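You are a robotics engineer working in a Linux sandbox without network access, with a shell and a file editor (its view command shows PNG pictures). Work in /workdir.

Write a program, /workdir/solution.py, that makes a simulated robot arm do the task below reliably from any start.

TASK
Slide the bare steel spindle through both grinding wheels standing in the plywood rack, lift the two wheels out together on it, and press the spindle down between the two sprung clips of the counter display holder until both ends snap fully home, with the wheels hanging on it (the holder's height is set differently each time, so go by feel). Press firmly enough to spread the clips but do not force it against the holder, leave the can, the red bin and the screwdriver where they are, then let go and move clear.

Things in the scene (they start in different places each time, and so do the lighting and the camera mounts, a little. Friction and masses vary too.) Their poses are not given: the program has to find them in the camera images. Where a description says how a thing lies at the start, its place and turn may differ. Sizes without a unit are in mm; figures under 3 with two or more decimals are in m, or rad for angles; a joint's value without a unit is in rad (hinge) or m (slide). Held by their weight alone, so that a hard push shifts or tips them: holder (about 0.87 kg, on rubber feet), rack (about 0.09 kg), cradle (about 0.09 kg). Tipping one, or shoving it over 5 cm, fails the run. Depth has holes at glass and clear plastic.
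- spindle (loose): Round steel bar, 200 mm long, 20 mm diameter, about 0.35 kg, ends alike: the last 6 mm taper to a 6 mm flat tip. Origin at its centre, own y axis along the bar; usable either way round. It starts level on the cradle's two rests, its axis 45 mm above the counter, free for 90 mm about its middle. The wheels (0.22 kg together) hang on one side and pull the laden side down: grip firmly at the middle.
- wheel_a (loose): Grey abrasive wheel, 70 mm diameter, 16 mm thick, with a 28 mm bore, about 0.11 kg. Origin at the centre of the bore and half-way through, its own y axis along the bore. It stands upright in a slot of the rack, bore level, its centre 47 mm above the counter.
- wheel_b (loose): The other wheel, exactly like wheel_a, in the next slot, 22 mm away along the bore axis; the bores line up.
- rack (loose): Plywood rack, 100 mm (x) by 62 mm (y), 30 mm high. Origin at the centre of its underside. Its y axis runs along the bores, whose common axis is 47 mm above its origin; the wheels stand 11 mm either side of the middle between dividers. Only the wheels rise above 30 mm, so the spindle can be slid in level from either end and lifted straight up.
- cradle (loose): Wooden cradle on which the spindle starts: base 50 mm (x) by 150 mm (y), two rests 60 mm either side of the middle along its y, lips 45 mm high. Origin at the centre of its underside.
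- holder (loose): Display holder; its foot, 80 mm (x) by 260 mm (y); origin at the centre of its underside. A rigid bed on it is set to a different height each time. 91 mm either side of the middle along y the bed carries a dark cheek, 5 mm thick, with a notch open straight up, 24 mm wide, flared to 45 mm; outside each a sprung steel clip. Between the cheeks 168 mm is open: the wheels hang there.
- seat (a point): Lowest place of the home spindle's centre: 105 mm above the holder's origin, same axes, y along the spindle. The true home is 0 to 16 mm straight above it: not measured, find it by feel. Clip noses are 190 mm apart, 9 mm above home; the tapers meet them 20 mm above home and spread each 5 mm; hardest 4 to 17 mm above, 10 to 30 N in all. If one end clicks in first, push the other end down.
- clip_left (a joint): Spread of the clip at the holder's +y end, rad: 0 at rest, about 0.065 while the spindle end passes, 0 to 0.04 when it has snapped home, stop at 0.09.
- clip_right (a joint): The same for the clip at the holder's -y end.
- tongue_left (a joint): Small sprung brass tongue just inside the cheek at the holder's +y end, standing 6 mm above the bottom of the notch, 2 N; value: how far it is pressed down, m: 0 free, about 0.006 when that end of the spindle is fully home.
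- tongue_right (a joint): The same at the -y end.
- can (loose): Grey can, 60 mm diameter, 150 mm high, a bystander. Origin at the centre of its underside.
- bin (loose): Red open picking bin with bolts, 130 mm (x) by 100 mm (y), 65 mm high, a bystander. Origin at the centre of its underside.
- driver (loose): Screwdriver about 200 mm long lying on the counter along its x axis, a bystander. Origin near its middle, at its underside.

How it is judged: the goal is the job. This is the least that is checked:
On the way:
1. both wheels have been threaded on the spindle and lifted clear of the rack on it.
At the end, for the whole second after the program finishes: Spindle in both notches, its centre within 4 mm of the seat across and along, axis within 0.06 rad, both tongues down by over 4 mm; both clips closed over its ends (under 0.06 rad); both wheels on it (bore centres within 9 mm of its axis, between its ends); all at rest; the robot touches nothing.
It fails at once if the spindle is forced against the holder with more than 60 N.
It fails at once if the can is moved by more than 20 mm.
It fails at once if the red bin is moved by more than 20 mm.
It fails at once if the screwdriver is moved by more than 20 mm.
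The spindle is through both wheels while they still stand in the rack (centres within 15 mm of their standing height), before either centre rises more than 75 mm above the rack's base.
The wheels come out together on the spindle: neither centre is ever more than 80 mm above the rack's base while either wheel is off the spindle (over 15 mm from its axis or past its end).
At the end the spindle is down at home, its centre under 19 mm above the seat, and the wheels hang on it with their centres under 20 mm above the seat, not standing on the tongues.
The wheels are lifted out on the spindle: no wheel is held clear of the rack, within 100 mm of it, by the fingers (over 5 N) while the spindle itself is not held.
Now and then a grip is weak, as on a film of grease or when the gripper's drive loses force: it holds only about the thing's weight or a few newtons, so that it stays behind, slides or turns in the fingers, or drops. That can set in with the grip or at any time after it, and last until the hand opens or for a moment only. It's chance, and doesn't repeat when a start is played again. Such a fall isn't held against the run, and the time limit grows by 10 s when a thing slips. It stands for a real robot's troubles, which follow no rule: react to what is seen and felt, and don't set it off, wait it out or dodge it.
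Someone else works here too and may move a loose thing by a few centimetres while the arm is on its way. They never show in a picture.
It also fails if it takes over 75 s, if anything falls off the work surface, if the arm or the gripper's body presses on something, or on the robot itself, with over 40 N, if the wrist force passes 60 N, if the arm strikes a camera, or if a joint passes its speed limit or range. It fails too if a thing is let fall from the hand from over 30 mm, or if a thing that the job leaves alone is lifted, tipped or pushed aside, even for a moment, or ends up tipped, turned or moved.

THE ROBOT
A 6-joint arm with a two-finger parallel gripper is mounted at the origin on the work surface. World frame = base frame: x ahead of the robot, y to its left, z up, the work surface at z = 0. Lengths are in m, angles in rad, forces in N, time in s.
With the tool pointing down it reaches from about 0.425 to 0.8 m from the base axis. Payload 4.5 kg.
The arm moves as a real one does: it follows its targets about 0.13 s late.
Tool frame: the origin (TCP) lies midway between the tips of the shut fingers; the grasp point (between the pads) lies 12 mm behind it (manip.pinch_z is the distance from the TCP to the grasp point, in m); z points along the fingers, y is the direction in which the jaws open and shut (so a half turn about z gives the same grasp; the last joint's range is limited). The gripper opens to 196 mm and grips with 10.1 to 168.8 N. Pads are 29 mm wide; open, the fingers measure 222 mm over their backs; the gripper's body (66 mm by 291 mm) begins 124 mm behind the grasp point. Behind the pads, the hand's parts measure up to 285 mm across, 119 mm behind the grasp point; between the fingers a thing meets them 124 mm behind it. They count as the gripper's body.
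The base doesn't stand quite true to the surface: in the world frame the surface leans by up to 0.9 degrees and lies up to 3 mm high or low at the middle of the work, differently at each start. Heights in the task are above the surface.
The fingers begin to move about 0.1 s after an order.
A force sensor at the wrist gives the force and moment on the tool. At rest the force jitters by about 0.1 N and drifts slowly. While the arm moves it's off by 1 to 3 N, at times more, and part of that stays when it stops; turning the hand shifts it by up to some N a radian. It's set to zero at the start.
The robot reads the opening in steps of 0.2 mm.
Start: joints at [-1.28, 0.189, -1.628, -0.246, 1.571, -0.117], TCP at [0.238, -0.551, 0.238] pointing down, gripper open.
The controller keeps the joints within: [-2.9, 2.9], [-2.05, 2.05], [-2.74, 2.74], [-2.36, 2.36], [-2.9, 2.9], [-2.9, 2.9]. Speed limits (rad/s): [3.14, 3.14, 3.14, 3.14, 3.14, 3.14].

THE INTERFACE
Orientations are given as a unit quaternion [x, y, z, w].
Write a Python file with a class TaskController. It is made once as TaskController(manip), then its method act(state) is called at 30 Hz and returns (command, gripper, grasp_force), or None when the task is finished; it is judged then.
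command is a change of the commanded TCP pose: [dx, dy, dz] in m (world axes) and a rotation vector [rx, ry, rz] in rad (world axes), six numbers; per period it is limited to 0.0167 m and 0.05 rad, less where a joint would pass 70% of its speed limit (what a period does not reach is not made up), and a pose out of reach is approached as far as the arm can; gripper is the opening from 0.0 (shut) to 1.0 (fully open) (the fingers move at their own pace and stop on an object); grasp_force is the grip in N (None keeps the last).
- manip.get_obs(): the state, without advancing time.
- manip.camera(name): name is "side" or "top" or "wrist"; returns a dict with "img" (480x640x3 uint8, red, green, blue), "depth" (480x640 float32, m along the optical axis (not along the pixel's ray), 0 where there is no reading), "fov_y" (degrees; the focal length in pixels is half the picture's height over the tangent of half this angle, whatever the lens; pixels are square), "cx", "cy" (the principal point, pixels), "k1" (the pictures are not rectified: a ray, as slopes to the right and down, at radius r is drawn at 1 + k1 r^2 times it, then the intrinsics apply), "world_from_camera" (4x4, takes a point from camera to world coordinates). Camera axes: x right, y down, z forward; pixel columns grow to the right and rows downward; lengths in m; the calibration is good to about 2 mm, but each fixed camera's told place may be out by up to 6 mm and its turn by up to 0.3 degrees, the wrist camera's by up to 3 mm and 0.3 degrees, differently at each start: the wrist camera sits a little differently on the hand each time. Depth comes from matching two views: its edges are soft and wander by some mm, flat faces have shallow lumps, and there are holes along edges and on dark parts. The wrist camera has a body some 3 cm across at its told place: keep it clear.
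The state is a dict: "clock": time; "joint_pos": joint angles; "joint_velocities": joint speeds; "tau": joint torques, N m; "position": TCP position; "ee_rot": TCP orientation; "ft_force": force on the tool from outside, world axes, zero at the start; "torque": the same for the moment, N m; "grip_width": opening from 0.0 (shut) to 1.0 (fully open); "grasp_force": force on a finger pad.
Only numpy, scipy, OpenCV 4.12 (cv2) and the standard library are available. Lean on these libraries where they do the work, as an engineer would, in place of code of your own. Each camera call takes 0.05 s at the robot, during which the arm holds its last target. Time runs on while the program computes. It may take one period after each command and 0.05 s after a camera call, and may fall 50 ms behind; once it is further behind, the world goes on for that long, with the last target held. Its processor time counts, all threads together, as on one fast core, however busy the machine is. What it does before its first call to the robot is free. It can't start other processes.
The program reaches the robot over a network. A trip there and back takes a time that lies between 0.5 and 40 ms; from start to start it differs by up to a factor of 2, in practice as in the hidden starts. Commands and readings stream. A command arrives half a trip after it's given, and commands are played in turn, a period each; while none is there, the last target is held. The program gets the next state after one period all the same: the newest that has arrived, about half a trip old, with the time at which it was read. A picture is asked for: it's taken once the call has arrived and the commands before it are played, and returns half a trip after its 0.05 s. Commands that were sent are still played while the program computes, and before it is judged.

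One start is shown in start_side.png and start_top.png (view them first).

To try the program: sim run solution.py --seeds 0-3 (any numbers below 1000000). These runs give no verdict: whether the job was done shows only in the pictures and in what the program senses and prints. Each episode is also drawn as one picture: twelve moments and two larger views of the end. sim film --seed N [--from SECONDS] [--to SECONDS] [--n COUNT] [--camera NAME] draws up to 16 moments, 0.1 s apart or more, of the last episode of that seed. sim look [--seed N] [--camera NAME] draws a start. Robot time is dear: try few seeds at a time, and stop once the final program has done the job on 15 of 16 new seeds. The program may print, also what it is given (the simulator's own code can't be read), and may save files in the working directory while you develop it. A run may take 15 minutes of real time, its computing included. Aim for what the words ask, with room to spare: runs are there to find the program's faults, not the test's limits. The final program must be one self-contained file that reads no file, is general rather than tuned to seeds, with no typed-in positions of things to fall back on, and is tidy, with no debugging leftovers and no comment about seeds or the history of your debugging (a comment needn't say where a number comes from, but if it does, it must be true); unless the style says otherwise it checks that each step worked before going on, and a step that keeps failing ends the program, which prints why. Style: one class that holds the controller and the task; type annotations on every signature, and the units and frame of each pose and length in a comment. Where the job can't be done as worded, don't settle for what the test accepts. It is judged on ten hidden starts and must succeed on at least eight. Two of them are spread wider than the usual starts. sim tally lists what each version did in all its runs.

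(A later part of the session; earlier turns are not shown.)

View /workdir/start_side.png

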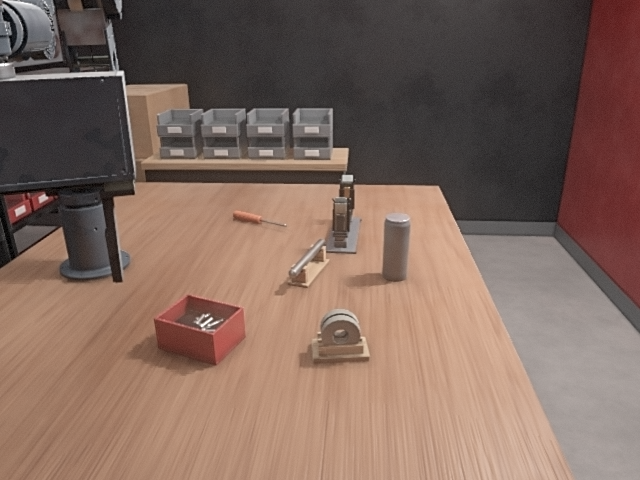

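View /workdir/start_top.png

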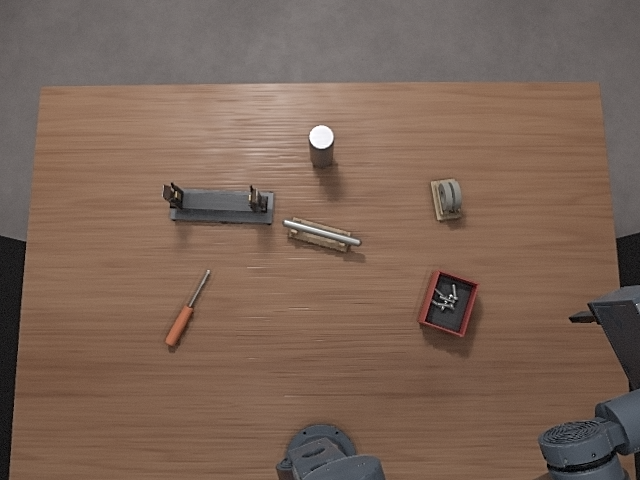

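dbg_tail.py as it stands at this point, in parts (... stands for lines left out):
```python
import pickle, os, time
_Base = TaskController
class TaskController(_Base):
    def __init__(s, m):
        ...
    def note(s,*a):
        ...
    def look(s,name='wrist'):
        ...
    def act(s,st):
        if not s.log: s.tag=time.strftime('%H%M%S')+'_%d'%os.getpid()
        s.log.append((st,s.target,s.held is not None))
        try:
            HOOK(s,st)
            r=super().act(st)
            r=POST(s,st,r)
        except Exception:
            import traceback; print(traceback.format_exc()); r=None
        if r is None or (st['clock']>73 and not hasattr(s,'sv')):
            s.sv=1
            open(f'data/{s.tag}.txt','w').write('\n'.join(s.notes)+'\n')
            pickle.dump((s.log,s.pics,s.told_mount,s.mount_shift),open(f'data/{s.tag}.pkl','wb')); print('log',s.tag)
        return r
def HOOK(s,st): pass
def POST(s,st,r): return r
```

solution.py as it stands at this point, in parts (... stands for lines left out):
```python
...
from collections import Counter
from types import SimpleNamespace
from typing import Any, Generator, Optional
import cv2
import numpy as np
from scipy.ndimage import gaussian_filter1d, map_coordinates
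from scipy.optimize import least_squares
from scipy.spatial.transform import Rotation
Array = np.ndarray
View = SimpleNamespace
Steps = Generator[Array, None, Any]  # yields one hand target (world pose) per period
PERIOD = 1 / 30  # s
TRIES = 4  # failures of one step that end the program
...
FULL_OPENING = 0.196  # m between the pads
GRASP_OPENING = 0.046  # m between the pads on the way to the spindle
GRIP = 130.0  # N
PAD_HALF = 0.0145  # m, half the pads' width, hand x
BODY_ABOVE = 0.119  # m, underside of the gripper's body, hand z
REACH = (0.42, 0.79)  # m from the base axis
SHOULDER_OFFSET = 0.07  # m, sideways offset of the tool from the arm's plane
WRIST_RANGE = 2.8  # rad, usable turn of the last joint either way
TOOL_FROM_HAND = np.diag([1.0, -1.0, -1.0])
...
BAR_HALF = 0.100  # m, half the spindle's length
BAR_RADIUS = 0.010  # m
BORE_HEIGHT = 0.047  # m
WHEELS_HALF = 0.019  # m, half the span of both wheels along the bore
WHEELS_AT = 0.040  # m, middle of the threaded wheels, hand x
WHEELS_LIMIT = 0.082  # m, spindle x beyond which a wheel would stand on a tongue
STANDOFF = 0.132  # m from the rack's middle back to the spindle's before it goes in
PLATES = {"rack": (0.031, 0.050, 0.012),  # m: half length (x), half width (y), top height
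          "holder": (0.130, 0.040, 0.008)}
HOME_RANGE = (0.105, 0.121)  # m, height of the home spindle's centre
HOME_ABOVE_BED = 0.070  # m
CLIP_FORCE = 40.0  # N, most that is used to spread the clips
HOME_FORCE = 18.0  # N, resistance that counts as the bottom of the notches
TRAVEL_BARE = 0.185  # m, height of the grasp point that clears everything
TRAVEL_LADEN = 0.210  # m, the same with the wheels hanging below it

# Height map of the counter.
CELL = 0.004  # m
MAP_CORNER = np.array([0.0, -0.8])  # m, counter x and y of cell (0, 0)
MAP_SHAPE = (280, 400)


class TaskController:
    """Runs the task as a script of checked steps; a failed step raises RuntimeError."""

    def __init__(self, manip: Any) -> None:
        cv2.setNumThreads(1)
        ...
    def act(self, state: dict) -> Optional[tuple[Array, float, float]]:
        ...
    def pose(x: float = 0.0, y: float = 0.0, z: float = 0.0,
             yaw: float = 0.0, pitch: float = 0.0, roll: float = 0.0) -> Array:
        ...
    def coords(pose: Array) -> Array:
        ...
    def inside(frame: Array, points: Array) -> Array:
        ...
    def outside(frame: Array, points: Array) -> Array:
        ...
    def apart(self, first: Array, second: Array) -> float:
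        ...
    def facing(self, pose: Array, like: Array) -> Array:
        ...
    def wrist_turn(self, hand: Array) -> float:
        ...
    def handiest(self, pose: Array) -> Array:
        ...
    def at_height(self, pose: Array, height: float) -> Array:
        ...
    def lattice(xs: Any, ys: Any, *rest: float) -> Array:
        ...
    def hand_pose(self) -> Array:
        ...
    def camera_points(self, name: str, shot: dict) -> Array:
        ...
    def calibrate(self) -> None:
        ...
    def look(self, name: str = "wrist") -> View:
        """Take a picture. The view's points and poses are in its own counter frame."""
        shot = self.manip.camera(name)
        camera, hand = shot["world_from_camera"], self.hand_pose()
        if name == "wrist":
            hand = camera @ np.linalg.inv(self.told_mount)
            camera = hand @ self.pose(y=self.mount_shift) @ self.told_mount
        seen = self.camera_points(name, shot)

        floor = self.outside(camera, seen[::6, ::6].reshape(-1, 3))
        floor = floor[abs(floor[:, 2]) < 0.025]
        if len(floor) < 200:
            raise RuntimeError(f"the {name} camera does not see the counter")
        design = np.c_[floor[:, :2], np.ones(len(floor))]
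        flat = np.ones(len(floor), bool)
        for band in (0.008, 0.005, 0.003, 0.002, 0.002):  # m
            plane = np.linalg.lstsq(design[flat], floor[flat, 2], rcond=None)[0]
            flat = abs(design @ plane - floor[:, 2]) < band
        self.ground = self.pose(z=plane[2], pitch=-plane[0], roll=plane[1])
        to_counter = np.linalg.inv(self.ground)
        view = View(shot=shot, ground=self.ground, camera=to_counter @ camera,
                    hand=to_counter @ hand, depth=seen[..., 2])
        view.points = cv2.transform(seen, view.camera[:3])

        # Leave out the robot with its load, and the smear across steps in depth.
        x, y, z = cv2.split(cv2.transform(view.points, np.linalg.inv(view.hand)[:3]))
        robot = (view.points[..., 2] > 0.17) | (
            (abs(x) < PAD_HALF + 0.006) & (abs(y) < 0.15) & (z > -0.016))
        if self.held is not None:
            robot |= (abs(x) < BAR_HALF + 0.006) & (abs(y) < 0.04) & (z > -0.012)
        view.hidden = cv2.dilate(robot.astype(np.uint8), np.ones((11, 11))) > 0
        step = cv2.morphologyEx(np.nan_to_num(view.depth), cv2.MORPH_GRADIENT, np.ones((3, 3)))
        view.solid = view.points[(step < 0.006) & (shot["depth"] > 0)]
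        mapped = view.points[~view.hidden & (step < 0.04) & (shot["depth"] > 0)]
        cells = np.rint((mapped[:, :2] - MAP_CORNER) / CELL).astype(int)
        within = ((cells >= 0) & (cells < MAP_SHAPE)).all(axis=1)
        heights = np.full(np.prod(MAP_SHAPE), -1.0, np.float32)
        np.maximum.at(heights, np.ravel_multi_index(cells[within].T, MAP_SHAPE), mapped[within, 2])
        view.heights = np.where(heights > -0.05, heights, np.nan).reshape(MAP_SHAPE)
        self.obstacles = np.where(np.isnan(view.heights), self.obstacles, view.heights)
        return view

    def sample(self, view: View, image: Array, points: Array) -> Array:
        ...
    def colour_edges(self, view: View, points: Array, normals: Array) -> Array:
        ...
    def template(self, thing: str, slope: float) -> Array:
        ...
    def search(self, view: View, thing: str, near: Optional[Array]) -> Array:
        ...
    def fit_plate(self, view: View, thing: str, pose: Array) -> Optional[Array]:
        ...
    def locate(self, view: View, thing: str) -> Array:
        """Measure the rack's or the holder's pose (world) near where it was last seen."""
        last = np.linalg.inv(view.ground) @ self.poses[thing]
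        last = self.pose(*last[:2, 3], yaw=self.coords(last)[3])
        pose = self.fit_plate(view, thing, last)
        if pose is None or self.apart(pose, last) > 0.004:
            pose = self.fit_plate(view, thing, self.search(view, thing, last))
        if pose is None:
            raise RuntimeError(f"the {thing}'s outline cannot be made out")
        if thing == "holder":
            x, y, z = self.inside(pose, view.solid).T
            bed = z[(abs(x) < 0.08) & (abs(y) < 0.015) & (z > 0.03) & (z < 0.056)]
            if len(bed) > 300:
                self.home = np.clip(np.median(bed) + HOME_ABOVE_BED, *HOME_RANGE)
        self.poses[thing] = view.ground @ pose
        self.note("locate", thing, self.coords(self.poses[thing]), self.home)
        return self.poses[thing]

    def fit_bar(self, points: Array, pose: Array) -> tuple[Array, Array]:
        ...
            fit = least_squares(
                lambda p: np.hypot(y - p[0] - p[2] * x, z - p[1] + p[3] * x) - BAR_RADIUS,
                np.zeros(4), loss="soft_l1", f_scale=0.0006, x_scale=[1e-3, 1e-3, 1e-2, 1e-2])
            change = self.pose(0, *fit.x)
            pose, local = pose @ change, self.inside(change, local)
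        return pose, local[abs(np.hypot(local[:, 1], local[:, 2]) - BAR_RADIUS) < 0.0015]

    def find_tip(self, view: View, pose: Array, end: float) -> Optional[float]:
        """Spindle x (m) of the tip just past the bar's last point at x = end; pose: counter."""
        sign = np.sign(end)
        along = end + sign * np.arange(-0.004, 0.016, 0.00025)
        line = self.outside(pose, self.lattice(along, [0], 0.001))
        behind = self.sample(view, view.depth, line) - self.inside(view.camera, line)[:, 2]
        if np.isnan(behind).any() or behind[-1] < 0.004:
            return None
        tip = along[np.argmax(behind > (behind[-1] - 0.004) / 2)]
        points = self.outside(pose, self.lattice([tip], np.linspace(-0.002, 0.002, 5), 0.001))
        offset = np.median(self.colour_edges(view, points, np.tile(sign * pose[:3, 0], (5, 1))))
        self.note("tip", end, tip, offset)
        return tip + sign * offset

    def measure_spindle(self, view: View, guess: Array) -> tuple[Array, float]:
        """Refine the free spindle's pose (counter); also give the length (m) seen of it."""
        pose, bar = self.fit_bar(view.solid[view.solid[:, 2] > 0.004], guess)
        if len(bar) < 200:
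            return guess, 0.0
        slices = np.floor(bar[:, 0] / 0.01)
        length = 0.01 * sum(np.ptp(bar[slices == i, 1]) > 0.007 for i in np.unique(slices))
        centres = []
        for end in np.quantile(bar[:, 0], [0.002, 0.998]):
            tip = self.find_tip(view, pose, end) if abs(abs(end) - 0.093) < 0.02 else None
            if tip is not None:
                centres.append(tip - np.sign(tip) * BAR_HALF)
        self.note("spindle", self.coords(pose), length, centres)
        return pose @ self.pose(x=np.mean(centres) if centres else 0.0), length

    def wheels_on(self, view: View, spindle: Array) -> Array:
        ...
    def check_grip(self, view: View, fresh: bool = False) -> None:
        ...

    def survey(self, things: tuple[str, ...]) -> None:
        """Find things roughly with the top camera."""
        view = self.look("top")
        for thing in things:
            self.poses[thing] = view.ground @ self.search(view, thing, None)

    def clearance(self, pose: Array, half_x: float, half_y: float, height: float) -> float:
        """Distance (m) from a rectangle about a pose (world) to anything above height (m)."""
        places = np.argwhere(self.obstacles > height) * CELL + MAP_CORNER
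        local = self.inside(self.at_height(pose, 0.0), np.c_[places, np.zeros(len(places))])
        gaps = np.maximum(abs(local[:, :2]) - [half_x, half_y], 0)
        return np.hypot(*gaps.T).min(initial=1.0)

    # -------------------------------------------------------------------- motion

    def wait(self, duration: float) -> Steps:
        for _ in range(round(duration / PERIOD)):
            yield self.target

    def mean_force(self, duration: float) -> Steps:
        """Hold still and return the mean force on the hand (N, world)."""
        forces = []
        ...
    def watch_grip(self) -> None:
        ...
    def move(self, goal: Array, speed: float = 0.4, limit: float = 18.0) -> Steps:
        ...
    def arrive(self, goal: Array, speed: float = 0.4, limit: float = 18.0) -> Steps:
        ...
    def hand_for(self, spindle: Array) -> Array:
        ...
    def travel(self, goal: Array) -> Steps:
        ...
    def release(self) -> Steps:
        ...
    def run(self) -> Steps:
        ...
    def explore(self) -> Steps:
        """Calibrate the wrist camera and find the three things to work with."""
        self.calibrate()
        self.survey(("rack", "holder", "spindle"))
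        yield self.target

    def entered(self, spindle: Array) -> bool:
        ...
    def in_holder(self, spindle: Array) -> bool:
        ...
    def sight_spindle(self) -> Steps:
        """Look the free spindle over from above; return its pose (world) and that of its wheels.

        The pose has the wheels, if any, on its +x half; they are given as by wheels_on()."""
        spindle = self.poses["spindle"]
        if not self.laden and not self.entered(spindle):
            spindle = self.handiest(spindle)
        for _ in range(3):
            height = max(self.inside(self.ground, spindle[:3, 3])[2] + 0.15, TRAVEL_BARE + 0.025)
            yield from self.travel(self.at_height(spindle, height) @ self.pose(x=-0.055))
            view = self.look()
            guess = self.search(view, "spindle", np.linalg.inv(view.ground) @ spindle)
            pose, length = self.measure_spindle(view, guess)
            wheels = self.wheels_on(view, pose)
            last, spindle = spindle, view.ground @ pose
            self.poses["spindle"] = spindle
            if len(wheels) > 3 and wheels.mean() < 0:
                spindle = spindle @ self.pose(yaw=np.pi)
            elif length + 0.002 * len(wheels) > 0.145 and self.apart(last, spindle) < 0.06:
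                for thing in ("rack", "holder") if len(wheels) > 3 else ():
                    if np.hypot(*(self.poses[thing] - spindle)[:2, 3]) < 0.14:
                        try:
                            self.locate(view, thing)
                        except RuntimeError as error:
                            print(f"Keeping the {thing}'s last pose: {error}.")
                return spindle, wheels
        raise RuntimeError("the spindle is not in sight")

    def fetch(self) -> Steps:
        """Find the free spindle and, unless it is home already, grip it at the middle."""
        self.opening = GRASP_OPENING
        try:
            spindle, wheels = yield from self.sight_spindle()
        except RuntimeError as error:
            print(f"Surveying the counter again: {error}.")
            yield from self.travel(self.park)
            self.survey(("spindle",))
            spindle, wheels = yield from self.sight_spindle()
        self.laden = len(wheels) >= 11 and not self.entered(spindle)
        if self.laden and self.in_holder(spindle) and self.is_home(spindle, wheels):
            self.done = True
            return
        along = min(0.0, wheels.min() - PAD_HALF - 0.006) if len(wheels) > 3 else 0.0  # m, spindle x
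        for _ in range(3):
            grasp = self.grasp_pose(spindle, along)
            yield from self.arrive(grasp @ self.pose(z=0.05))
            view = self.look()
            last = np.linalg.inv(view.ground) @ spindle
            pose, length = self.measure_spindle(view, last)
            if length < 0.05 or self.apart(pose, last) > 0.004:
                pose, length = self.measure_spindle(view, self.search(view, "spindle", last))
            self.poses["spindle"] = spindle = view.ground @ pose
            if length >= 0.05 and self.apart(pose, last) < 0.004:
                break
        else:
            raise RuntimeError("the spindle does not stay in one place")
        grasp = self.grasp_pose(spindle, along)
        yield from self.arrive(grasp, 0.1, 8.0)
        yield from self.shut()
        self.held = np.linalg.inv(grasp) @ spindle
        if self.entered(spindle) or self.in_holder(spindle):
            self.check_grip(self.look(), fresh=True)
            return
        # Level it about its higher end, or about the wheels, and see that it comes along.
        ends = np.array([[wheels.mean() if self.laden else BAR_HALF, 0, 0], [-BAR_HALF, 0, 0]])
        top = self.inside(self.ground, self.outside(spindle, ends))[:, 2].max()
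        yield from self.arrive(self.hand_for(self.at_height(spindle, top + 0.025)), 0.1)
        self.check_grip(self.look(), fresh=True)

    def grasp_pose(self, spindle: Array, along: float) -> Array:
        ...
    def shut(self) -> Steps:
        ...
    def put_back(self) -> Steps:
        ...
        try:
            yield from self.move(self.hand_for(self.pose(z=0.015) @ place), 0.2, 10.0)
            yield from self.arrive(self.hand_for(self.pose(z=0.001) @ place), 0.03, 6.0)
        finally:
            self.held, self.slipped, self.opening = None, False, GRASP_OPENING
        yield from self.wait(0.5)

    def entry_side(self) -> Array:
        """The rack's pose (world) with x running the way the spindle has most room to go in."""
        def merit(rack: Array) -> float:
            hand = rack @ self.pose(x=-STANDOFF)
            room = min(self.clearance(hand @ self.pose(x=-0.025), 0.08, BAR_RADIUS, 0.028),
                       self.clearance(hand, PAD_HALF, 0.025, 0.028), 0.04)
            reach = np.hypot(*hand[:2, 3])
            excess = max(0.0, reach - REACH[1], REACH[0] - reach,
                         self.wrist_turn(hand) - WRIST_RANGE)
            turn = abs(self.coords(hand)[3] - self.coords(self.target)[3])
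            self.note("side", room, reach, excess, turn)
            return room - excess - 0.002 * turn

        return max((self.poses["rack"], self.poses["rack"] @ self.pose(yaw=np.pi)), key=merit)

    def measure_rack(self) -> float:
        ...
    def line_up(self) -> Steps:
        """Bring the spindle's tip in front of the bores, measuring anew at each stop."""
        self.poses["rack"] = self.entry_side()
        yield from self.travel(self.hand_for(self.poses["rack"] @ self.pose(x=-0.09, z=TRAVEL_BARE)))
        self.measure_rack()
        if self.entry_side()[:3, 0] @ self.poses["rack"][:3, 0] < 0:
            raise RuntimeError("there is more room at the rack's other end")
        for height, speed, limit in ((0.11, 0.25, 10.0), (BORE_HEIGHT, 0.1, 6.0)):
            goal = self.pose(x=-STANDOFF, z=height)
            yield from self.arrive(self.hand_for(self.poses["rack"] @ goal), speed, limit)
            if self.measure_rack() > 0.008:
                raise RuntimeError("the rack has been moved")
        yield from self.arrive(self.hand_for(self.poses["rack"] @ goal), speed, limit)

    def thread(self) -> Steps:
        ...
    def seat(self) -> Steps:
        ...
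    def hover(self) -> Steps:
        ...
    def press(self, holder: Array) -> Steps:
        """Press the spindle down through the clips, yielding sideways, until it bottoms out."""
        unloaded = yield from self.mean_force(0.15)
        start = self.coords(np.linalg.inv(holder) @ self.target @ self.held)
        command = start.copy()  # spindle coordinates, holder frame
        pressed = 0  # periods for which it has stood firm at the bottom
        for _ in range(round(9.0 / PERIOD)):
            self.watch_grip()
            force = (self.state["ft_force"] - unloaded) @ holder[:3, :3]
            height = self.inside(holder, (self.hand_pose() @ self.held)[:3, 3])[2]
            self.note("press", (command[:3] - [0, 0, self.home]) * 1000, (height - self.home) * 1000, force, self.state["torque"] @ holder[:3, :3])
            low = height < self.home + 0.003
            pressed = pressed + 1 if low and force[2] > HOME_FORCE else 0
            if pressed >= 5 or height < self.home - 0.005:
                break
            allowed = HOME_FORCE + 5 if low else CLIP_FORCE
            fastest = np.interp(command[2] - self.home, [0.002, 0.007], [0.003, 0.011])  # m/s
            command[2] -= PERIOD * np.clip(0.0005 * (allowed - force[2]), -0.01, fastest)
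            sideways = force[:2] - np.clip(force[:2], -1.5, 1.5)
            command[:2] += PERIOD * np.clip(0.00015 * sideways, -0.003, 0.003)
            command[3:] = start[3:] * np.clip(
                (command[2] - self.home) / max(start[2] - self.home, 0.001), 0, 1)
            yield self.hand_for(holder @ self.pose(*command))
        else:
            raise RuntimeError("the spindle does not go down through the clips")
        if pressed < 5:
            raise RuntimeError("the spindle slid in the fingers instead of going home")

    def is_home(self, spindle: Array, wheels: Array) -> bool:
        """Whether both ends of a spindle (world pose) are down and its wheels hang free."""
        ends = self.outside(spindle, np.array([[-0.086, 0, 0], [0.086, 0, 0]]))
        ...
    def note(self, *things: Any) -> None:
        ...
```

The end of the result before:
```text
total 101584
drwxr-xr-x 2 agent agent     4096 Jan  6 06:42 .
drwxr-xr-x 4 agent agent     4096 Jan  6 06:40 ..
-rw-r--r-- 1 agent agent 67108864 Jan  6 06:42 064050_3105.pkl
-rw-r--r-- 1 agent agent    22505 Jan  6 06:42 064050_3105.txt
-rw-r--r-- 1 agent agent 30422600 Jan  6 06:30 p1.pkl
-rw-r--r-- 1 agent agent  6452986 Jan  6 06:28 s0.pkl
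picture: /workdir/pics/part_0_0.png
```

```bash
cd /workdir; rm data/064050*; cat > ed.py <<'E'
import re
class F:
    def __init__(s): s.t=open('solution.py').read()
    def rep(s,a,b):
        assert s.t.count(a)==1,(s.t.count(a),a); s.t=s.t.replace(a,b)
    def fn(s,name,new):
        a=s.t.index(f'    def {name}(')
        m=re.search(r'\n\n    (def |@static|# ---)',s.t[a:]); b=a+m.start()+1 if m else len(s.t)
        s.t=s.t[:a]+new.lstrip('\n')+s.t[b:] if new else s.t[:a]+s.t[b+1:]
    def save(s): open('solution.py','w').write(s.t)
E
python3 - <<'E'
from ed import F
f=F()
f.rep('''        mapped = view.points[~view.hidden & (step < 0.04) & (shot["depth"] > 0)]
        cells = np.rint((mapped[:, :2] - MAP_CORNER) / CELL).astype(int)
        within = ((cells >= 0) & (cells < MAP_SHAPE)).all(axis=1)
        heights = np.full(np.prod(MAP_SHAPE), -1.0, np.float32)
        np.maximum.at(heights, np.ravel_multi_index(cells[within].T, MAP_SHAPE), mapped[within, 2])
        view.heights = np.where(heights > -0.05, heights, np.nan).reshape(MAP_SHAPE)
        self.obstacles = np.where(np.isnan(view.heights), self.obstacles, view.heights)
        return view
''','''        view.usable = ~view.hidden & (step < 0.04) & (shot["depth"] > 0)
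        view.heights = self.height_map(view.points[view.usable])
        self.obstacles = np.where(np.isnan(view.heights), self.obstacles, view.heights)
        return view

    @staticmethod
    def height_map(points: Array) -> Array:
        """Greatest height (m) in each cell of points (m, counter frame); NaN where there are none."""
        cells = np.rint((points[:, :2] - MAP_CORNER) / CELL).astype(int)
        within = ((cells >= 0) & (cells < MAP_SHAPE)).all(axis=1)
        heights = np.full(np.prod(MAP_SHAPE), -1.0, np.float32)
        np.maximum.at(heights, np.ravel_multi_index(cells[within].T, MAP_SHAPE), points[within, 2])
        return np.where(heights > -0.05, heights, np.nan).reshape(MAP_SHAPE)

    @staticmethod
    def probe(heights: Array, cells: Array, offsets: Array, yaw: float) -> Array:
        """Map heights (m) at offsets (m, turned by yaw) from each cell: one row per cell."""
        margin = 40  # cells
        padded = np.pad(heights, margin, constant_values=np.nan)
        turn = Rotation.from_euler("z", yaw).as_matrix()[:2, :2]
        strides = np.array([padded.shape[1], 1])
        steps = np.rint(offsets @ turn.T / CELL).astype(int) @ strides
        return padded.take(((cells + margin) @ strides)[:, None] + steps)

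    @staticmethod
    def misfit(heights: Array, low: Any, high: Any) -> Array:
        """0 for heights (m) between low and high, up to 1 outside, and in between if unknown."""
        cost = np.clip(np.maximum(low - heights, heights - high) / 0.006, 0, 1)
        return np.where(np.isnan(cost), np.float32(0.4), cost)
''')
f.fn('template','''
    def template(self, thing: str) -> Array:
        """Rows (x, y, lowest, highest), m: the heights expected around a fixture, in its frame."""
        both = np.array([-1, 1])
        if thing == "rack":
            wheels = np.outer(both, [0.009, 0.014]).ravel()
            return np.vstack([
                self.lattice(wheels, np.linspace(-0.024, 0.024, 5), 0.065, 0.09),
                self.lattice(0.028 * both, np.linspace(-0.04, 0.04, 7), 0.006, 0.04),
                self.lattice([-0.02, 0, 0.02], 0.045 * both, 0.006, 0.04),
                self.lattice(0.040 * both, np.linspace(-0.04, 0.04, 5), -1, 0.006),
                self.lattice([-0.02, 0, 0.02], 0.059 * both, -1, 0.006)])
        uprights = np.outer(both, [0.09, 0.102]).ravel()
        return np.vstack([
            self.lattice(np.linspace(-0.07, 0.07, 5), [-0.014, 0, 0.014], 0.03, 0.056),
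            self.lattice(np.linspace(-0.12, 0.12, 7), 0.033 * both, 0.005, 0.016),
            self.lattice(np.linspace(-0.12, 0.12, 7), 0.048 * both, -1, 0.003),
            self.lattice(uprights, [-0.011, 0, 0.011], 0.085, 0.155),
            self.lattice(0.138 * both, [-0.032, -0.02, 0.02, 0.032], -1, 0.003)])
''')
f.fn('search','''
    def search_fixture(self, view: View, thing: str, near: Optional[Array]) -> Array:
        """Rough pose (counter) of the rack or holder: around near (counter pose), else anywhere."""
        if near is None:
            cells = np.argwhere((view.heights > 0.028) & (view.heights < 0.09))
        else:
            cells = np.argwhere(np.ones(MAP_SHAPE))
            cells = cells[np.hypot(*(cells * CELL + MAP_CORNER - near[:2, 3]).T) < 0.08]
        rows = self.template(thing).astype(np.float32)
        costs = np.array([self.misfit(self.probe(view.heights, cells, rows[:, :2], yaw),
                                      rows[:, 2], rows[:, 3]).mean(axis=1) for yaw in YAWS])
        self.note("search", thing, costs.min(initial=1.0))
        if costs.min(initial=1.0) > 0.38:
            raise RuntimeError(f"the {thing} is not in sight")
        turn, cell = np.unravel_index(costs.argmin(), costs.shape)
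        pose = self.pose(*(cells[cell] * CELL + MAP_CORNER), yaw=YAWS[turn])
        return pose if near is None else self.facing(pose, near)

    def search_spindle(self, view: View) -> Array:
        """Rough pose (counter) of the spindle: a grey ridge, level or not, perhaps through wheels."""
        image = view.shot["img"].astype(np.float32) + 1
        warmth = np.log(image[..., 0] / image[..., 2])
        counter = np.median(warmth[view.usable & (abs(view.points[..., 2]) < 0.004)])
        grey = self.height_map(view.points[view.usable & (warmth < counter - 0.1)])
        grey = np.where(np.isnan(grey) & ~np.isnan(view.heights), np.float32(-1), grey)
        ridge = cv2.morphologyEx(np.nan_to_num(view.heights), cv2.MORPH_TOPHAT, np.ones((9, 9)))
        cells = np.argwhere((grey > 0.012) & (ridge > 0.009))
        cells = cells[np.hypot(*(cells * CELL + MAP_CORNER).T) > 0.25]
        if not len(cells):
            raise RuntimeError("the spindle is not in sight")
        tops = grey[tuple(cells.T)][:, None]
        along = np.linspace(-0.09, 0.09, 13, dtype=np.float32)
        beyond = np.array([-0.112, -0.107, 0.107, 0.112], np.float32)
        best = (np.inf, np.eye(4))
        for yaw in YAWS:
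            crest, left, right, ends = (
                self.probe(heights, cells, self.lattice(xs, [y]), yaw) - tops
                for heights, xs, y in ((grey, along, 0), (view.heights, along, 0.019),
                                       (view.heights, along, -0.019), (view.heights, beyond, 0)))
            for slope in (0.0, 0.09, -0.09, 0.18, -0.18, 0.27, -0.27):
                line = slope * along
                bar = np.maximum(self.misfit(crest - line, -0.005, 0.004),
                                 self.misfit(np.maximum(left, right) - line, -1, -0.011))
                wheel = 0.3 + self.misfit(crest - line, 0.017, 0.033)
                costs = (np.minimum(bar, wheel).mean(axis=1) + 0.05 * abs(slope)
                         + 0.1 * self.misfit(ends - slope * beyond, -1, -0.011).mean(axis=1))
                i = costs.argmin()
                if costs[i] < best[0]:
                    best = (costs[i], self.pose(*(cells[i] * CELL + MAP_CORNER),
                                                tops[i, 0] - BAR_RADIUS, yaw, -np.arctan(slope)))
        self.note("search spindle", best[0], len(cells), self.coords(best[1]))
        if best[0] > 0.45:
            raise RuntimeError("the spindle is not in sight")
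        return best[1]
''')
f.rep("MAP_SHAPE = (280, 400)\n","MAP_SHAPE = (280, 400)  # cells\nYAWS = np.radians(np.arange(0, 180, 4))  # rad, turns tried in a search\n")
f.rep("self.search(view, thing, last)","self.search_fixture(view, thing, last)")
f.fn('find_tip','''
    def find_tip(self, view: View, pose: Array, end: float) -> Optional[float]:
        """Spindle x (m) of the tip just past the bar's last point at x = end; pose: counter.

        None if something covers that end."""
        sign = np.sign(end)
        past = self.outside(pose, self.lattice(end + sign * np.array([0.011, 0.014]), [0], 0.0))
        distance = self.inside(view.camera, past)[:, 2]
        if not np.all(self.sample(view, view.depth, past) > distance + 0.004):
            return None
        tip = end + sign * (0.002 + 0.0125 * distance[0])  # the taper, and the smear in depth
        points = self.outside(pose, self.lattice([tip], np.linspace(-0.002, 0.002, 5), 0.001))
        offset = np.median(self.colour_edges(view, points, np.tile(sign * pose[:3, 0], (5, 1))))
        self.note("tip", end, tip, offset)
        return tip + sign * np.clip(offset, -0.0007, 0.0007)
''')
f.rep('''            tip = self.find_tip(view, pose, end) if abs(abs(end) - 0.093) < 0.02 else None''','''            tip = self.find_tip(view, pose, end) if 0.06 < abs(end) < 0.125 else None''')
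f.fn('survey','''
    def find_spindle(self, view: View, last: Array) -> tuple[Array, Array, float]:
        """Measure the free spindle, first where it was last seen (world pose), then anywhere.

        Returns its pose (world), its wheels as by wheels_on(), and the length (m) seen in all."""
        last = np.linalg.inv(view.ground) @ last
        pose, length = self.measure_spindle(view, last)
        wheels = self.wheels_on(view, pose)
        if length + 0.002 * len(wheels) < 0.125 or self.apart(pose, last) > 0.012:
            pose, length = self.measure_spindle(view, self.facing(self.search_spindle(view), last))
            wheels = self.wheels_on(view, pose)
        return view.ground @ pose, wheels, length + 0.002 * len(wheels)
''')
f.rep('''        self.survey(("rack", "holder", "spindle"))
''','''        view = self.look("top")
        for thing in PLATES:
            self.poses[thing] = view.ground @ self.search_fixture(view, thing, None)
        self.poses["spindle"] = view.ground @ self.search_spindle(view)
''')
f.rep('''            self.survey(("spindle",))
''','''            view = self.look("top")
            self.poses["spindle"] = view.ground @ self.search_spindle(view)
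''')
f.rep('''            guess = self.search(view, "spindle", np.linalg.inv(view.ground) @ spindle)
            pose, length = self.measure_spindle(view, guess)
            wheels = self.wheels_on(view, pose)
            last, spindle = spindle, view.ground @ pose
''','''            last = spindle
            spindle, wheels, length = self.find_spindle(view, last)
''')
f.rep("elif length + 0.002 * len(wheels) > 0.145 and","elif length > 0.145 and")
f.rep('''            view = self.look()
            last = np.linalg.inv(view.ground) @ spindle
            pose, length = self.measure_spindle(view, last)
            if length < 0.05 or self.apart(pose, last) > 0.004:
                pose, length = self.measure_spindle(view, self.search(view, "spindle", last))
            self.poses["spindle"] = spindle = view.ground @ pose
            if length >= 0.05 and self.apart(pose, last) < 0.004:
                break
        else:
            raise RuntimeError("the spindle does not stay in one place")
        grasp = self.grasp_pose(spindle, along)
''','''XX''')
f.rep('''        for _ in range(3):
            grasp = self.grasp_pose(spindle, along)
            yield from self.arrive(grasp @ self.pose(z=0.05))
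XX''','''        grasp = self.grasp_pose(spindle, along)
        yield from self.arrive(grasp @ self.pose(z=0.045))
        view = self.look()
        pose, length = self.measure_spindle(view, np.linalg.inv(view.ground) @ spindle)
        if length < 0.04 or self.apart(view.ground @ pose, spindle) > 0.006:
            raise RuntimeError("the spindle has moved")
        if not len(wheels):
            spindle = view.ground @ pose
        self.poses["spindle"] = spindle
        grasp = self.grasp_pose(spindle, along)
''')
f.fn('clearance','''
    def clearance(self, pose: Array, half_x: float, half_y: float, height: float) -> float:
        """Distance (m) from a rectangle about a pose (world) to what rises above height (m).

        The rack and its wheels do not count."""
        places = np.argwhere(self.obstacles > height) * CELL + MAP_CORNER
        places = self.outside(self.ground, np.c_[places, np.zeros(len(places))])
        places = places[(abs(self.inside(self.poses["rack"], places)[:, :2]) > [0.045, 0.06]).any(1)]
        gaps = abs(self.inside(self.at_height(pose, 0.0), places)[:, :2]) - [half_x, half_y]
        return np.hypot(*np.maximum(gaps, 0).T).min(initial=1.0)
''')
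f.fn('entry_side','''
    def entry_room(self, rack: Array) -> float:
        """Room (m) to spare for a spindle that goes into a rack (world pose) along its +x."""
        hand = rack @ self.pose(x=-STANDOFF)
        room = min(self.clearance(hand, BAR_HALF, BAR_RADIUS, 0.028),
                   self.clearance(hand @ self.pose(x=0.045), 0.06, 0.022, 0.028), 0.035)
        reach = np.hypot(*hand[:2, 3])
        excess = max(0.0, reach - REACH[1], REACH[0] - reach, self.wrist_turn(hand) - WRIST_RANGE)
        self.note("side", room, reach, excess)
        return room - excess
''')
f.rep('''        self.poses["rack"] = self.entry_side()
''','''        self.look("top")
        rack = self.handiest(self.poses["rack"])
        other = rack @ self.pose(yaw=np.pi)
        self.poses["rack"] = other if self.entry_room(other) > self.entry_room(rack) + 0.005 else rack
''')
f.rep('''        if self.entry_side()[:3, 0] @ self.poses["rack"][:3, 0] < 0:
''','''        room = self.entry_room(self.poses["rack"])
        if room < 0.008 and self.entry_room(self.poses["rack"] @ self.pose(yaw=np.pi)) > room + 0.01:
''')
f.rep("[0.003, 0.011])","[0.004, 0.011])")
f.save()
s=open('dbg_tail.py').read()
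s=s.replace("pickle.dump((s.log,s.pics,s.told_mount,s.mount_shift),open(f'data/{s.tag}.pkl','wb')); print('log',s.tag)",
"""pickle.dump((s.log,s.told_mount,s.mount_shift),open(f'data/{s.tag}.pkl','wb')); print('log',s.tag)
            for i in range(0,len(s.pics),20): pickle.dump(s.pics[i:i+20],open(f'data/{s.tag}.p{i//20}','wb'))""")
open('dbg_tail.py','w').write(s)
E
df -h . | tail -1; cat solution.py dbg_tail.py > dbg.py; sim run dbg.py --seeds 1-4
```

```text
/dev/vda        252G  1.8G   80G   3% /
seed 1: ran (30.6 s, 0.75 s of it while the program computed)
  peaks (forces smoothed over 0.04 s; joint_speed as a share of its limit): {'wrist_N': 15.23, 'joint_speed': 0.31}
  printed:
    Done: the spindle is home with both wheels on it.
    log 064524_6053
seed 2: ran (33.82 s, 0.88 s of it while the program computed)
  peaks (forces smoothed over 0.04 s; joint_speed as a share of its limit): {'wrist_N': 14.76, 'joint_speed': 0.45}; upsets: ['holder was moved 19 mm at 5.0 s']
  printed:
    Done: the spindle is home with both wheels on it.
    log 064524_6050
seed 3: ran (32.9 s, 0.75 s of it while the program computed)
  peaks (forces smoothed over 0.04 s; joint_speed as a share of its limit): {'wrist_N': 18.18, 'joint_speed': 0.37}; upsets: ['holder was moved 25 mm at 1.8 s']
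  printed:
    Done: the spindle is home with both wheels on it.
    log 064524_6052
seed 4: ran (33.42 s, 0.76 s of it while the program computed)
  peaks (forces smoothed over 0.04 s; joint_speed as a share of its limit): {'wrist_N': 15.81, 'joint_speed': 0.4}
  printed:
    Done: the spindle is home with both wheels on it.
    log 064524_6051
seed 1 drawn, picture: /workdir/pics/film_7_1.png
seed 2 drawn, picture: /workdir/pics/film_7_2.png
seed 3 drawn, picture: /workdir/pics/film_7_3.png
seed 4 drawn, picture: /workdir/pics/film_7_4.png
4 run
```

View /workdir/pics/film_7_3.png

```bash
cd /workdir; grep -v -e plate -e press data/064524_6052.txt; for f in data/064524*.txt; do echo $f; grep -e search -e home -e shift -e side $f; grep press $f | awk 'NR%8==0'; done
```

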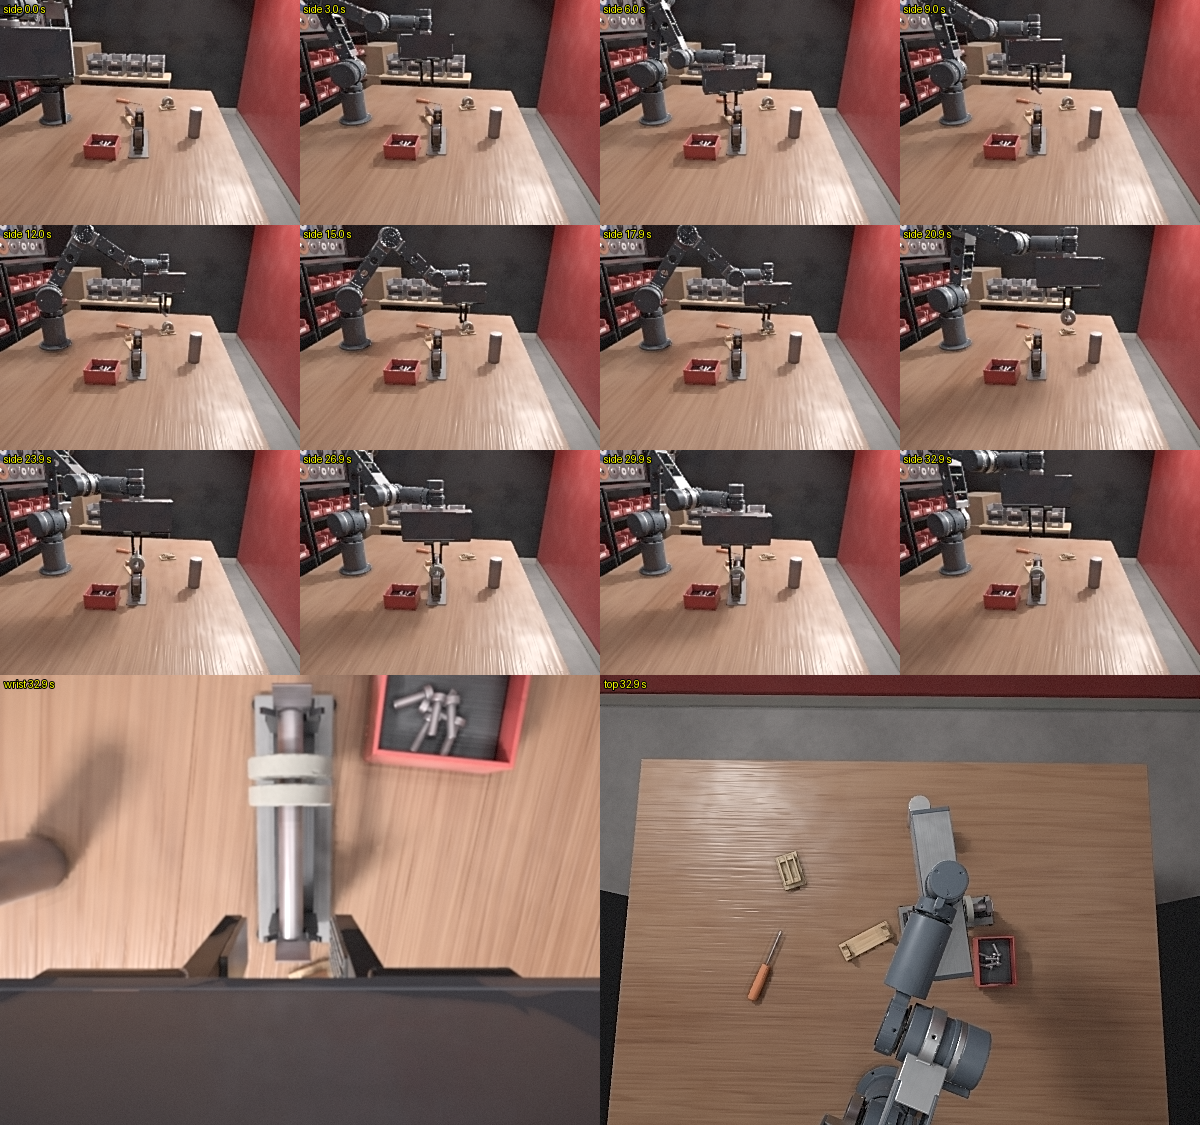

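```text
0.00 STEP explore
0.00 search rack 0.085
0.00 search holder 0.0862
0.00 search spindle 0.0013 1074. [0.412  0.076  0.0479 2.0246 0.     0.    ]
0.38 STEP fetch
3.58 tip -0.0928 -0.0999 -0.0007
3.58 tip 0.0955 0.1022 -0.0009
3.58 spindle [ 0.4139  0.0775  0.0448 -1.0748  0.     -0.0073] 0.2 [0.0008 0.0015]
5.01 spindle [ 0.4146  0.0766  0.0449 -1.0746  0.0002 -0.0081] 0.14 []
7.08 shut 0.0186 129.9999
7.72 tip 0.0965 0.1013 -0.0001
7.72 grip [ 0.0011  0.0005 -0.0006 -0.0007  0.0029 -0.    ] 0.0015 6370.
7.72 STEP thread
7.72 side 0.035 0.6655 0.
7.72 side 0.035 0.7125 0.
10.52 tip 0.0957 0.1005 0.0006
10.52 grip [ 0.0011  0.0005 -0.0008 -0.0001  0.0012 -0.    ] 0.0001 6210.
10.52 search rack 0.1124
10.52 locate rack [ 0.6142  0.2875  0.0009 -1.2247  0.0066  0.016 ] 0.121
10.52 side 0.035 0.7027 0.
11.93 tip 0.0957 0.1005 0.0005
11.93 grip [ 0.001   0.0005 -0.0007 -0.0014  0.0026 -0.    ] 0.0002 6348.
11.93 locate rack [ 0.6142  0.2876  0.0005 -1.231   0.0067  0.0152] 0.121
13.62 tip 0.0961 0.1009 0.0003
13.62 grip [ 0.0011  0.0006 -0.0008 -0.002   0.0011 -0.    ] 0.0002 6489.
13.62 locate rack [ 0.6144  0.2872  0.0005 -1.2333  0.0064  0.0153] 0.121
17.14 tip 0.0966 0.1014 -0.0001
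17.14 grip [ 0.0012  0.0008  0.0001 -0.0022  0.0131 -0.0001] 0.0005 3352.
17.14 locate rack [ 0.6146  0.2864  0.0011 -1.2226  0.0069  0.0161] 0.121
17.71 tip 0.0965 0.1013 -0.
17.71 grip [0.0012 0.0003 0.     0.0038 0.0137 0.0002] 0.0004 3312.
18.72 tip 0.0964 0.1012 -0.0001
18.72 grip [0.0012 0.0002 0.     0.006  0.0151 0.0001] 0.0005 3284.
18.72 wheels [0.022 0.024 0.026 0.028 0.03  0.032 0.034 0.036 0.044 0.046 0.048 0.05  0.052 0.054 0.056 0.058]
18.72 STEP seat
21.53 tip 0.0962 0.101 0.
21.53 grip [ 0.0011  0.0006  0.0002 -0.0019  0.0163 -0.    ] 0.0004 3221.
21.53 search holder 0.0877
21.53 locate holder [ 0.494  -0.1532 -0.0028 -1.4281  0.0097  0.0191] 0.1068
23.90 tip 0.0963 0.1011 0.0022
23.90 grip [ 0.0017  0.0005  0.0002 -0.0005  0.016  -0.    ] 0.0007 3300.
23.90 locate holder [ 0.4941 -0.1533 -0.002  -1.4296  0.0099  0.02  ] 0.1068
23.90 shift [-0.     -0.0001  0.0007]
23.90 wheels [0.022 0.024 0.026 0.028 0.03  0.032 0.034 0.036 0.042 0.044 0.046 0.048 0.05  0.052 0.054 0.056 0.058]
29.93 STEP fetch
31.43 spindle [ 0.4957 -0.153   0.1066 -1.4278 -0.0011 -0.0004] 0.18 []
31.43 locate holder [ 0.494  -0.1525 -0.0023 -1.4274  0.0099  0.0195] 0.107
31.43 home [0.0015 0.0015] [-0.0005 -0.0003] [0.022 0.024 0.026 0.028 0.03  0.032 0.034 0.036 0.044 0.046 0.048 0.05  0.052 0.054 0.056]
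data/064524_6050.txt
0.00 search rack 0.0821
0.00 search holder 0.09
0.00 search spindle 0.0282 1541. [ 0.468  -0.132   0.0462  1.117   0.      0.    ]
7.16 side 0.035 0.629 0.
7.16 side 0.035 0.7893 0.
10.87 search rack 0.1209
10.87 side 0.035 0.7844 0.
22.08 search holder 0.0763
24.36 shift [ 0.0004 -0.      0.0003]
32.38 home [0.0016 0.0023] [-0.0008 -0.0006] [0.024 0.026 0.028 0.03  0.032 0.034 0.036 0.046 0.048 0.05  0.052 0.054 0.056 0.058]
26.18 press [-0.     -0.     25.4333] 27.3896 [ 0.1846 -0.0834  0.03  ] [0.0033 0.1001 0.0029]
26.45 press [-0.  -0.  22.5] 24.4962 [ 0.1824 -0.0373 -0.0384] [ 0.0014  0.0934 -0.0003]
26.72 press [-0.     -0.     19.5667] 21.5734 [ 0.3291 -0.0611  0.1455] [-0.0062  0.0659  0.0175]
26.98 press [-0.     -0.     16.6333] 19.1736 [ 0.2381 -0.3518  3.5703] [-0.042   0.052   0.0056]
27.25 press [-0.  -0.  13.7] 16.791 [ 0.1983 -0.0747  8.5922] [-0.0605  0.0236  0.0125]
27.52 press [-0.     -0.     10.7667] 13.7601 [0.4299 1.7427 6.7946] [ 0.4115  0.2577 -0.0423]
27.78 press [0.0004 0.0012 7.8333] 8.9571 [ 1.1694 -0.1342  2.8806] [-0.0656 -0.2061  0.0057]
28.05 press [0.0004 0.0012 5.12  ] 6.4823 [1.3548 0.1454 0.7202] [ 0.0472 -0.1812 -0.005 ]
28.32 press [0.0004 0.0012 3.2209] 4.0857 [ 1.0378 -0.5604 -0.9602] [-0.1492 -0.1635  0.0169]
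28.58 press [0.0004 0.0012 1.9252] 2.807 [ 0.8143 -0.2235 -1.9143] [-0.1141 -0.1341 -0.0076]
28.85 press [0.0004 0.0012 0.8585] 1.906 [ 0.5821 -0.2712 -1.4667] [-0.1324 -0.1014  0.0028]
29.12 press [ 0.0004  0.0012 -0.2081] 1.0371 [ 0.4958 -0.1926 -0.5294] [-0.1156 -0.0546 -0.0006]
29.38 press [ 0.0004  0.0012 -1.2748] 0.1238 [ 0.767  -0.3299  0.6798] [-0.1096 -0.1095  0.004 ]
29.65 press [ 0.0004  0.0012 -2.3415] -0.6757 [ 0.2161 -1.4471  4.9525] [-0.4262  0.0354  0.0023]
29.92 press [ 0.0004 -0.0273 -3.4081] -0.8934 [-0.4506 -3.3645 12.911 ] [-0.9158  0.2101  0.0127]
30.18 press [ 0.0004 -0.113  -4.4062] -0.9395 [-1.1886 -4.1674 17.314 ] [-1.153   0.3514  0.0091]
data/064524_6051.txt
0.00 search rack 0.0096
0.00 search holder 0.0979
0.00 search spindle 0.0294 1352. [0.42   0.064  0.0439 1.4661 0.     0.    ]
7.75 side 0.035 0.6222 0.
7.75 side 0.035 0.6813 0.
10.15 search rack 0.1071
10.15 side 0.035 0.6777 0.
21.69 search holder 0.08
23.93 shift [ 0.0007 -0.0009  0.0004]
31.96 home [0.0022 0.0021] [-0.0002 -0.0001] [0.022 0.024 0.026 0.028 0.03  0.032 0.034 0.036 0.044 0.046 0.048 0.05  0.052 0.054 0.056]
25.69 press [ 0.     -0.     25.4333] 27.3876 [0.0929 0.2319 0.1042] [ 0.01    0.1003 -0.0088]
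25.96 press [ 0.  -0.  22.5] 24.4993 [0.1396 0.312  0.2037] [0.0052 0.1005 0.0059]
26.23 press [ 0.     -0.     19.5667] 21.6091 [0.6795 0.0961 0.82  ] [-0.001  -0.0311  0.0036]
26.49 press [ 0.     -0.     16.6333] 19.2291 [ 0.627  -0.2635  4.4026] [-0.0242 -0.0358  0.0039]
26.76 press [ 0.  -0.  13.7] 16.7224 [0.8361 0.0247 9.3651] [-0.0315 -0.0374 -0.0071]
27.02 press [ 0.     -0.     10.7667] 12.3373 [1.2314 0.5205 4.3003] [ 0.1729 -0.1125 -0.0581]
27.29 press [ 0.     -0.      7.8333] 9.1306 [ 1.1999 -0.1155  2.5196] [-0.0825 -0.2313  0.0045]
27.56 press [ 0.   -0.    5.12] 6.3892 [ 1.0402  0.5794 -0.9191] [ 0.1319 -0.2154  0.0061]
27.82 press [ 0.     -0.      3.2209] 4.1934 [ 1.2879 -0.0474 -1.6444] [-0.0291 -0.2413 -0.0108]
28.09 press [ 0.     -0.      1.9252] 2.8612 [ 0.9132 -0.2928 -2.0451] [-0.1081 -0.2168 -0.0026]
28.36 press [ 0.     -0.      0.8585] 1.9918 [ 1.4874 -0.2214 -1.1504] [-0.0947 -0.3108  0.0057]
28.62 press [ 0.     -0.     -0.2081] 1.0884 [ 1.4347 -0.2098  0.0931] [-0.0876 -0.3206  0.0062]
28.89 press [ 0.0007 -0.     -1.2748] 0.0885 [ 1.3123 -0.2103  1.2796] [-0.0861 -0.3081  0.0024]
29.16 press [ 0.0007 -0.002  -2.3415] -0.188 [ 0.9934 -2.0066  9.5493] [-0.612  -0.2504  0.0179]
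29.43 press [ 0.0007 -0.0546 -3.3964] -0.3347 [ 1.4551 -3.4246 16.2208] [-1.011  -0.3661  0.0268]
29.69 press [ 0.0037 -0.1496 -4.0503] -0.4326 [ 1.7692 -4.9924 20.5635] [-1.4179 -0.4414  0.0474]
data/064524_6052.txt
0.00 search rack 0.085
0.00 search holder 0.0862
0.00 search spindle 0.0013 1074. [0.412  0.076  0.0479 2.0246 0.     0.    ]
7.72 side 0.035 0.6655 0.
7.72 side 0.035 0.7125 0.
10.52 search rack 0.1124
10.52 side 0.035 0.7027 0.
21.53 search holder 0.0877
23.90 shift [-0.     -0.0001  0.0007]
31.43 home [0.0015 0.0015] [-0.0005 -0.0003] [0.022 0.024 0.026 0.028 0.03  0.032 0.034 0.036 0.044 0.046 0.048 0.05  0.052 0.054 0.056]
25.63 press [ 0.     -0.     25.4333] 27.4191 [0.1602 0.0784 0.0216] [-0.0708  0.099  -0.0011]
25.90 press [ 0.  -0.  22.5] 24.473 [0.1501 0.032  0.1994] [-0.066   0.0958  0.0015]
26.17 press [ 0.     -0.     19.5667] 21.6624 [0.5895 0.1879 0.7804] [-0.0713 -0.0249  0.0086]
26.43 press [ 0.     -0.     16.6333] 19.2067 [ 0.5549 -0.0339  4.9257] [-0.0988 -0.0057  0.0028]
26.70 press [ 0.  -0.  13.7] 16.5763 [ 0.2556 -0.1044 10.182 ] [-0.086  -0.0023 -0.0053]
26.97 press [ 0.0037  0.0001 10.7667] 12.346 [1.5351 0.1199 4.5235] [-0.0051 -0.2511 -0.0148]
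27.23 press [0.0222 0.0001 7.8333] 9.3975 [ 1.8116 -0.1316  2.5527] [-0.0899 -0.3637  0.0133]
27.50 press [0.0314 0.0001 5.12  ] 6.4866 [ 1.6768  0.3479 -1.4011] [ 0.04   -0.501   0.0046]
27.77 press [0.042  0.0001 3.2209] 4.254 [ 1.5851 -0.2761 -1.7857] [-0.095  -0.324   0.0017]
28.03 press [0.0425 0.0001 1.9252] 2.8818 [ 1.0145 -0.551  -2.108 ] [-0.1676 -0.2162 -0.0036]
28.30 press [0.0425 0.0001 0.8585] 2.0031 [ 0.9644 -0.6027 -1.1056] [-0.1946 -0.1801  0.0012]
28.57 press [ 0.0425  0.0001 -0.2081] 1.0509 [ 0.7542 -0.3421  0.0351] [-0.1559 -0.124   0.009 ]
28.83 press [ 0.0425  0.0001 -1.2748] 0.0213 [ 0.5067 -0.656   1.9941] [-0.2338 -0.0159  0.0214]
29.10 press [ 0.0425 -0.0081 -2.3415] -0.2406 [-1.1044 -2.4131 12.6665] [-0.7845  0.4522  0.0069]
29.37 press [ 0.0289 -0.0733 -3.2113] -0.3817 [-2.9647 -4.6992 20.4876] [-1.3774  0.9857 -0.0704]
data/064524_6053.txt
0.00 search rack 0.0335
0.00 search holder 0.0642
0.00 search spindle 0. 1126. [0.472  0.06   0.0441 2.0944 0.     0.    ]
6.94 side 0.035 0.7157 0.
6.94 side 0.035 0.6268 0.
8.94 search rack 0.0847
8.94 side 0.035 0.626 0.
19.47 search holder 0.0723
21.70 shift [0.0006 0.0004 0.0005]
29.09 home [0.0009 0.0022] [-0.0005 -0.0004] [0.024 0.026 0.028 0.03  0.032 0.034 0.036 0.044 0.046 0.048 0.05  0.052 0.054 0.056 0.058]
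23.12 press [-0.      0.     25.4333] 27.347 [-0.0235 -0.2233 -0.2044] [ 0.0027  0.1014 -0.0017]
23.39 press [-0.   0.  22.5] 24.3379 [ 0.1241 -0.1301 -0.0523] [ 0.0087  0.093  -0.0159]
23.66 press [-0.      0.     19.5667] 21.5323 [ 1.1769 -0.1452  0.9468] [ 0.0131 -0.0868 -0.0094]
23.93 press [ 0.0006  0.     16.6333] 19.0462 [ 1.5808 -0.159   4.5103] [-0.0271 -0.1741  0.0019]
24.19 press [ 0.0027  0.     13.7   ] 16.5706 [ 1.6754 -0.2675  9.6617] [-0.0249 -0.1899 -0.0067]
24.46 press [ 0.0114  0.0002 10.7667] 12.273 [1.7555 0.5758 4.321 ] [ 0.1851 -0.223  -0.0561]
24.73 press [0.0206 0.0002 7.8333] 8.9031 [ 1.8076 -0.2629  2.2466] [-0.0808 -0.3951 -0.0062]
24.99 press [0.0376 0.0002 5.12  ] 6.1718 [ 1.9819  0.6594 -1.7954] [ 0.1352 -0.484  -0.0033]
25.26 press [0.0469 0.0002 3.2209] 4.0852 [ 1.7492 -0.0597 -2.0084] [-0.0304 -0.3962 -0.0066]
25.52 press [0.0497 0.0002 1.9252] 2.731 [ 1.6043 -0.3999 -2.2881] [-0.105  -0.3943 -0.0054]
25.79 press [0.0526 0.0002 0.8585] 1.9122 [ 1.5892 -0.3476 -1.4216] [-0.0889 -0.3971 -0.0122]
26.06 press [ 0.0537  0.0002 -0.2081] 0.9578 [ 1.569  -0.0127 -0.1218] [-0.0807 -0.3784 -0.0169]
26.32 press [ 0.0552  0.0002 -1.2748] -0.1114 [ 1.6984 -0.1613  1.382 ] [-0.0808 -0.4088 -0.0026]
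26.59 press [ 0.069  -0.0045 -2.3415] -0.3278 [ 1.8559 -2.2202  9.4465] [-0.5877 -0.4867  0.0115]
26.86 press [ 0.0967 -0.058  -3.4037] -0.4553 [ 2.4177 -3.4015 15.9137] [-0.9353 -0.6636  0.0017]
27.12 press [ 0.1394 -0.1484 -4.1088] -0.5191 [ 2.8798 -4.0792 19.6014] [-1.0927 -0.758  -0.0017]
```

```bash
cd /workdir; python3 - <<'E'
from ed import F
f=F()
f.rep('''            raise RuntimeError("the spindle slid in the fingers instead of going home")
''','''            raise RuntimeError("the spindle slid in the fingers instead of going home")
        command[2] = height  # take the strain off the arm before letting go
        yield from self.move(self.hand_for(holder @ self.pose(*command)), 0.03, CLIP_FORCE)
        yield from self.wait(0.15)
''')
f.save()
E
cat solution.py dbg_tail.py > dbg.py; sim run dbg.py --seeds 5-12 | grep -v drawn
```

```text
seed 5: ran (33.65 s, 0.95 s of it while the program computed)
  peaks (forces smoothed over 0.04 s; joint_speed as a share of its limit): {'wrist_N': 15.33, 'joint_speed': 0.3}
  printed:
    Done: the spindle is home with both wheels on it.
    log 064657_11355
seed 6: ran (44.58 s, 0.91 s of it while the program computed)
  peaks (forces smoothed over 0.04 s; joint_speed as a share of its limit): {'wrist_N': 15.04, 'joint_speed': 0.46}
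  printed:
    The spindle has slipped 8 mm in the fingers.
    21.6 s, thread: the grip gave way under the wheels.
    Done: the spindle is home with both wheels on it.
    log 064657_11359
seed 7: ran (30.45 s, 0.95 s of it while the program computed)
  peaks (forces smoothed over 0.04 s; joint_speed as a share of its limit): {'wrist_N': 16.35, 'joint_speed': 0.44}
  printed:
    Done: the spindle is home with both wheels on it.
    log 064657_11361
seed 8: ran (33.72 s, 0.99 s of it while the program computed)
  peaks (forces smoothed over 0.04 s; joint_speed as a share of its limit): {'wrist_N': 15.36, 'joint_speed': 0.39}; upsets: ['holder was moved 16 mm at 20.7 s']
  printed:
    21.1 s, seat: the holder has been moved.
    Done: the spindle is home with both wheels on it.
    log 064657_11357
seed 9: ran (37.57 s, 1.02 s of it while the program computed)
  peaks (forces smoothed over 0.04 s; joint_speed as a share of its limit): {'wrist_N': 14.96, 'joint_speed': 0.3}; upsets: ['holder was moved 22 mm at 22.8 s']
  printed:
    23.5 s, seat: the holder has been moved.
    Done: the spindle is home with both wheels on it.
    log 064754_14029
seed 10: ran (35.32 s, 0.88 s of it while the program computed)
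  peaks (forces smoothed over 0.04 s; joint_speed as a share of its limit): {'wrist_N': 15.56, 'joint_speed': 0.38}
  printed:
    Done: the spindle is home with both wheels on it.
    log 064801_14369
seed 11: ran (31.0 s, 1.0 s of it while the program computed)
  peaks (forces smoothed over 0.04 s; joint_speed as a share of its limit): {'wrist_N': 17.8, 'joint_speed': 0.46}
  printed:
    Done: the spindle is home with both wheels on it.
    log 064804_14374
seed 12: ran (38.08 s, 1.02 s of it while the program computed)
  peaks (forces smoothed over 0.04 s; joint_speed as a share of its limit): {'wrist_N': 13.94, 'joint_speed': 0.47}
  printed:
    Done: the spindle is home with both wheels on it.
    log 064827_15428
8 run
```

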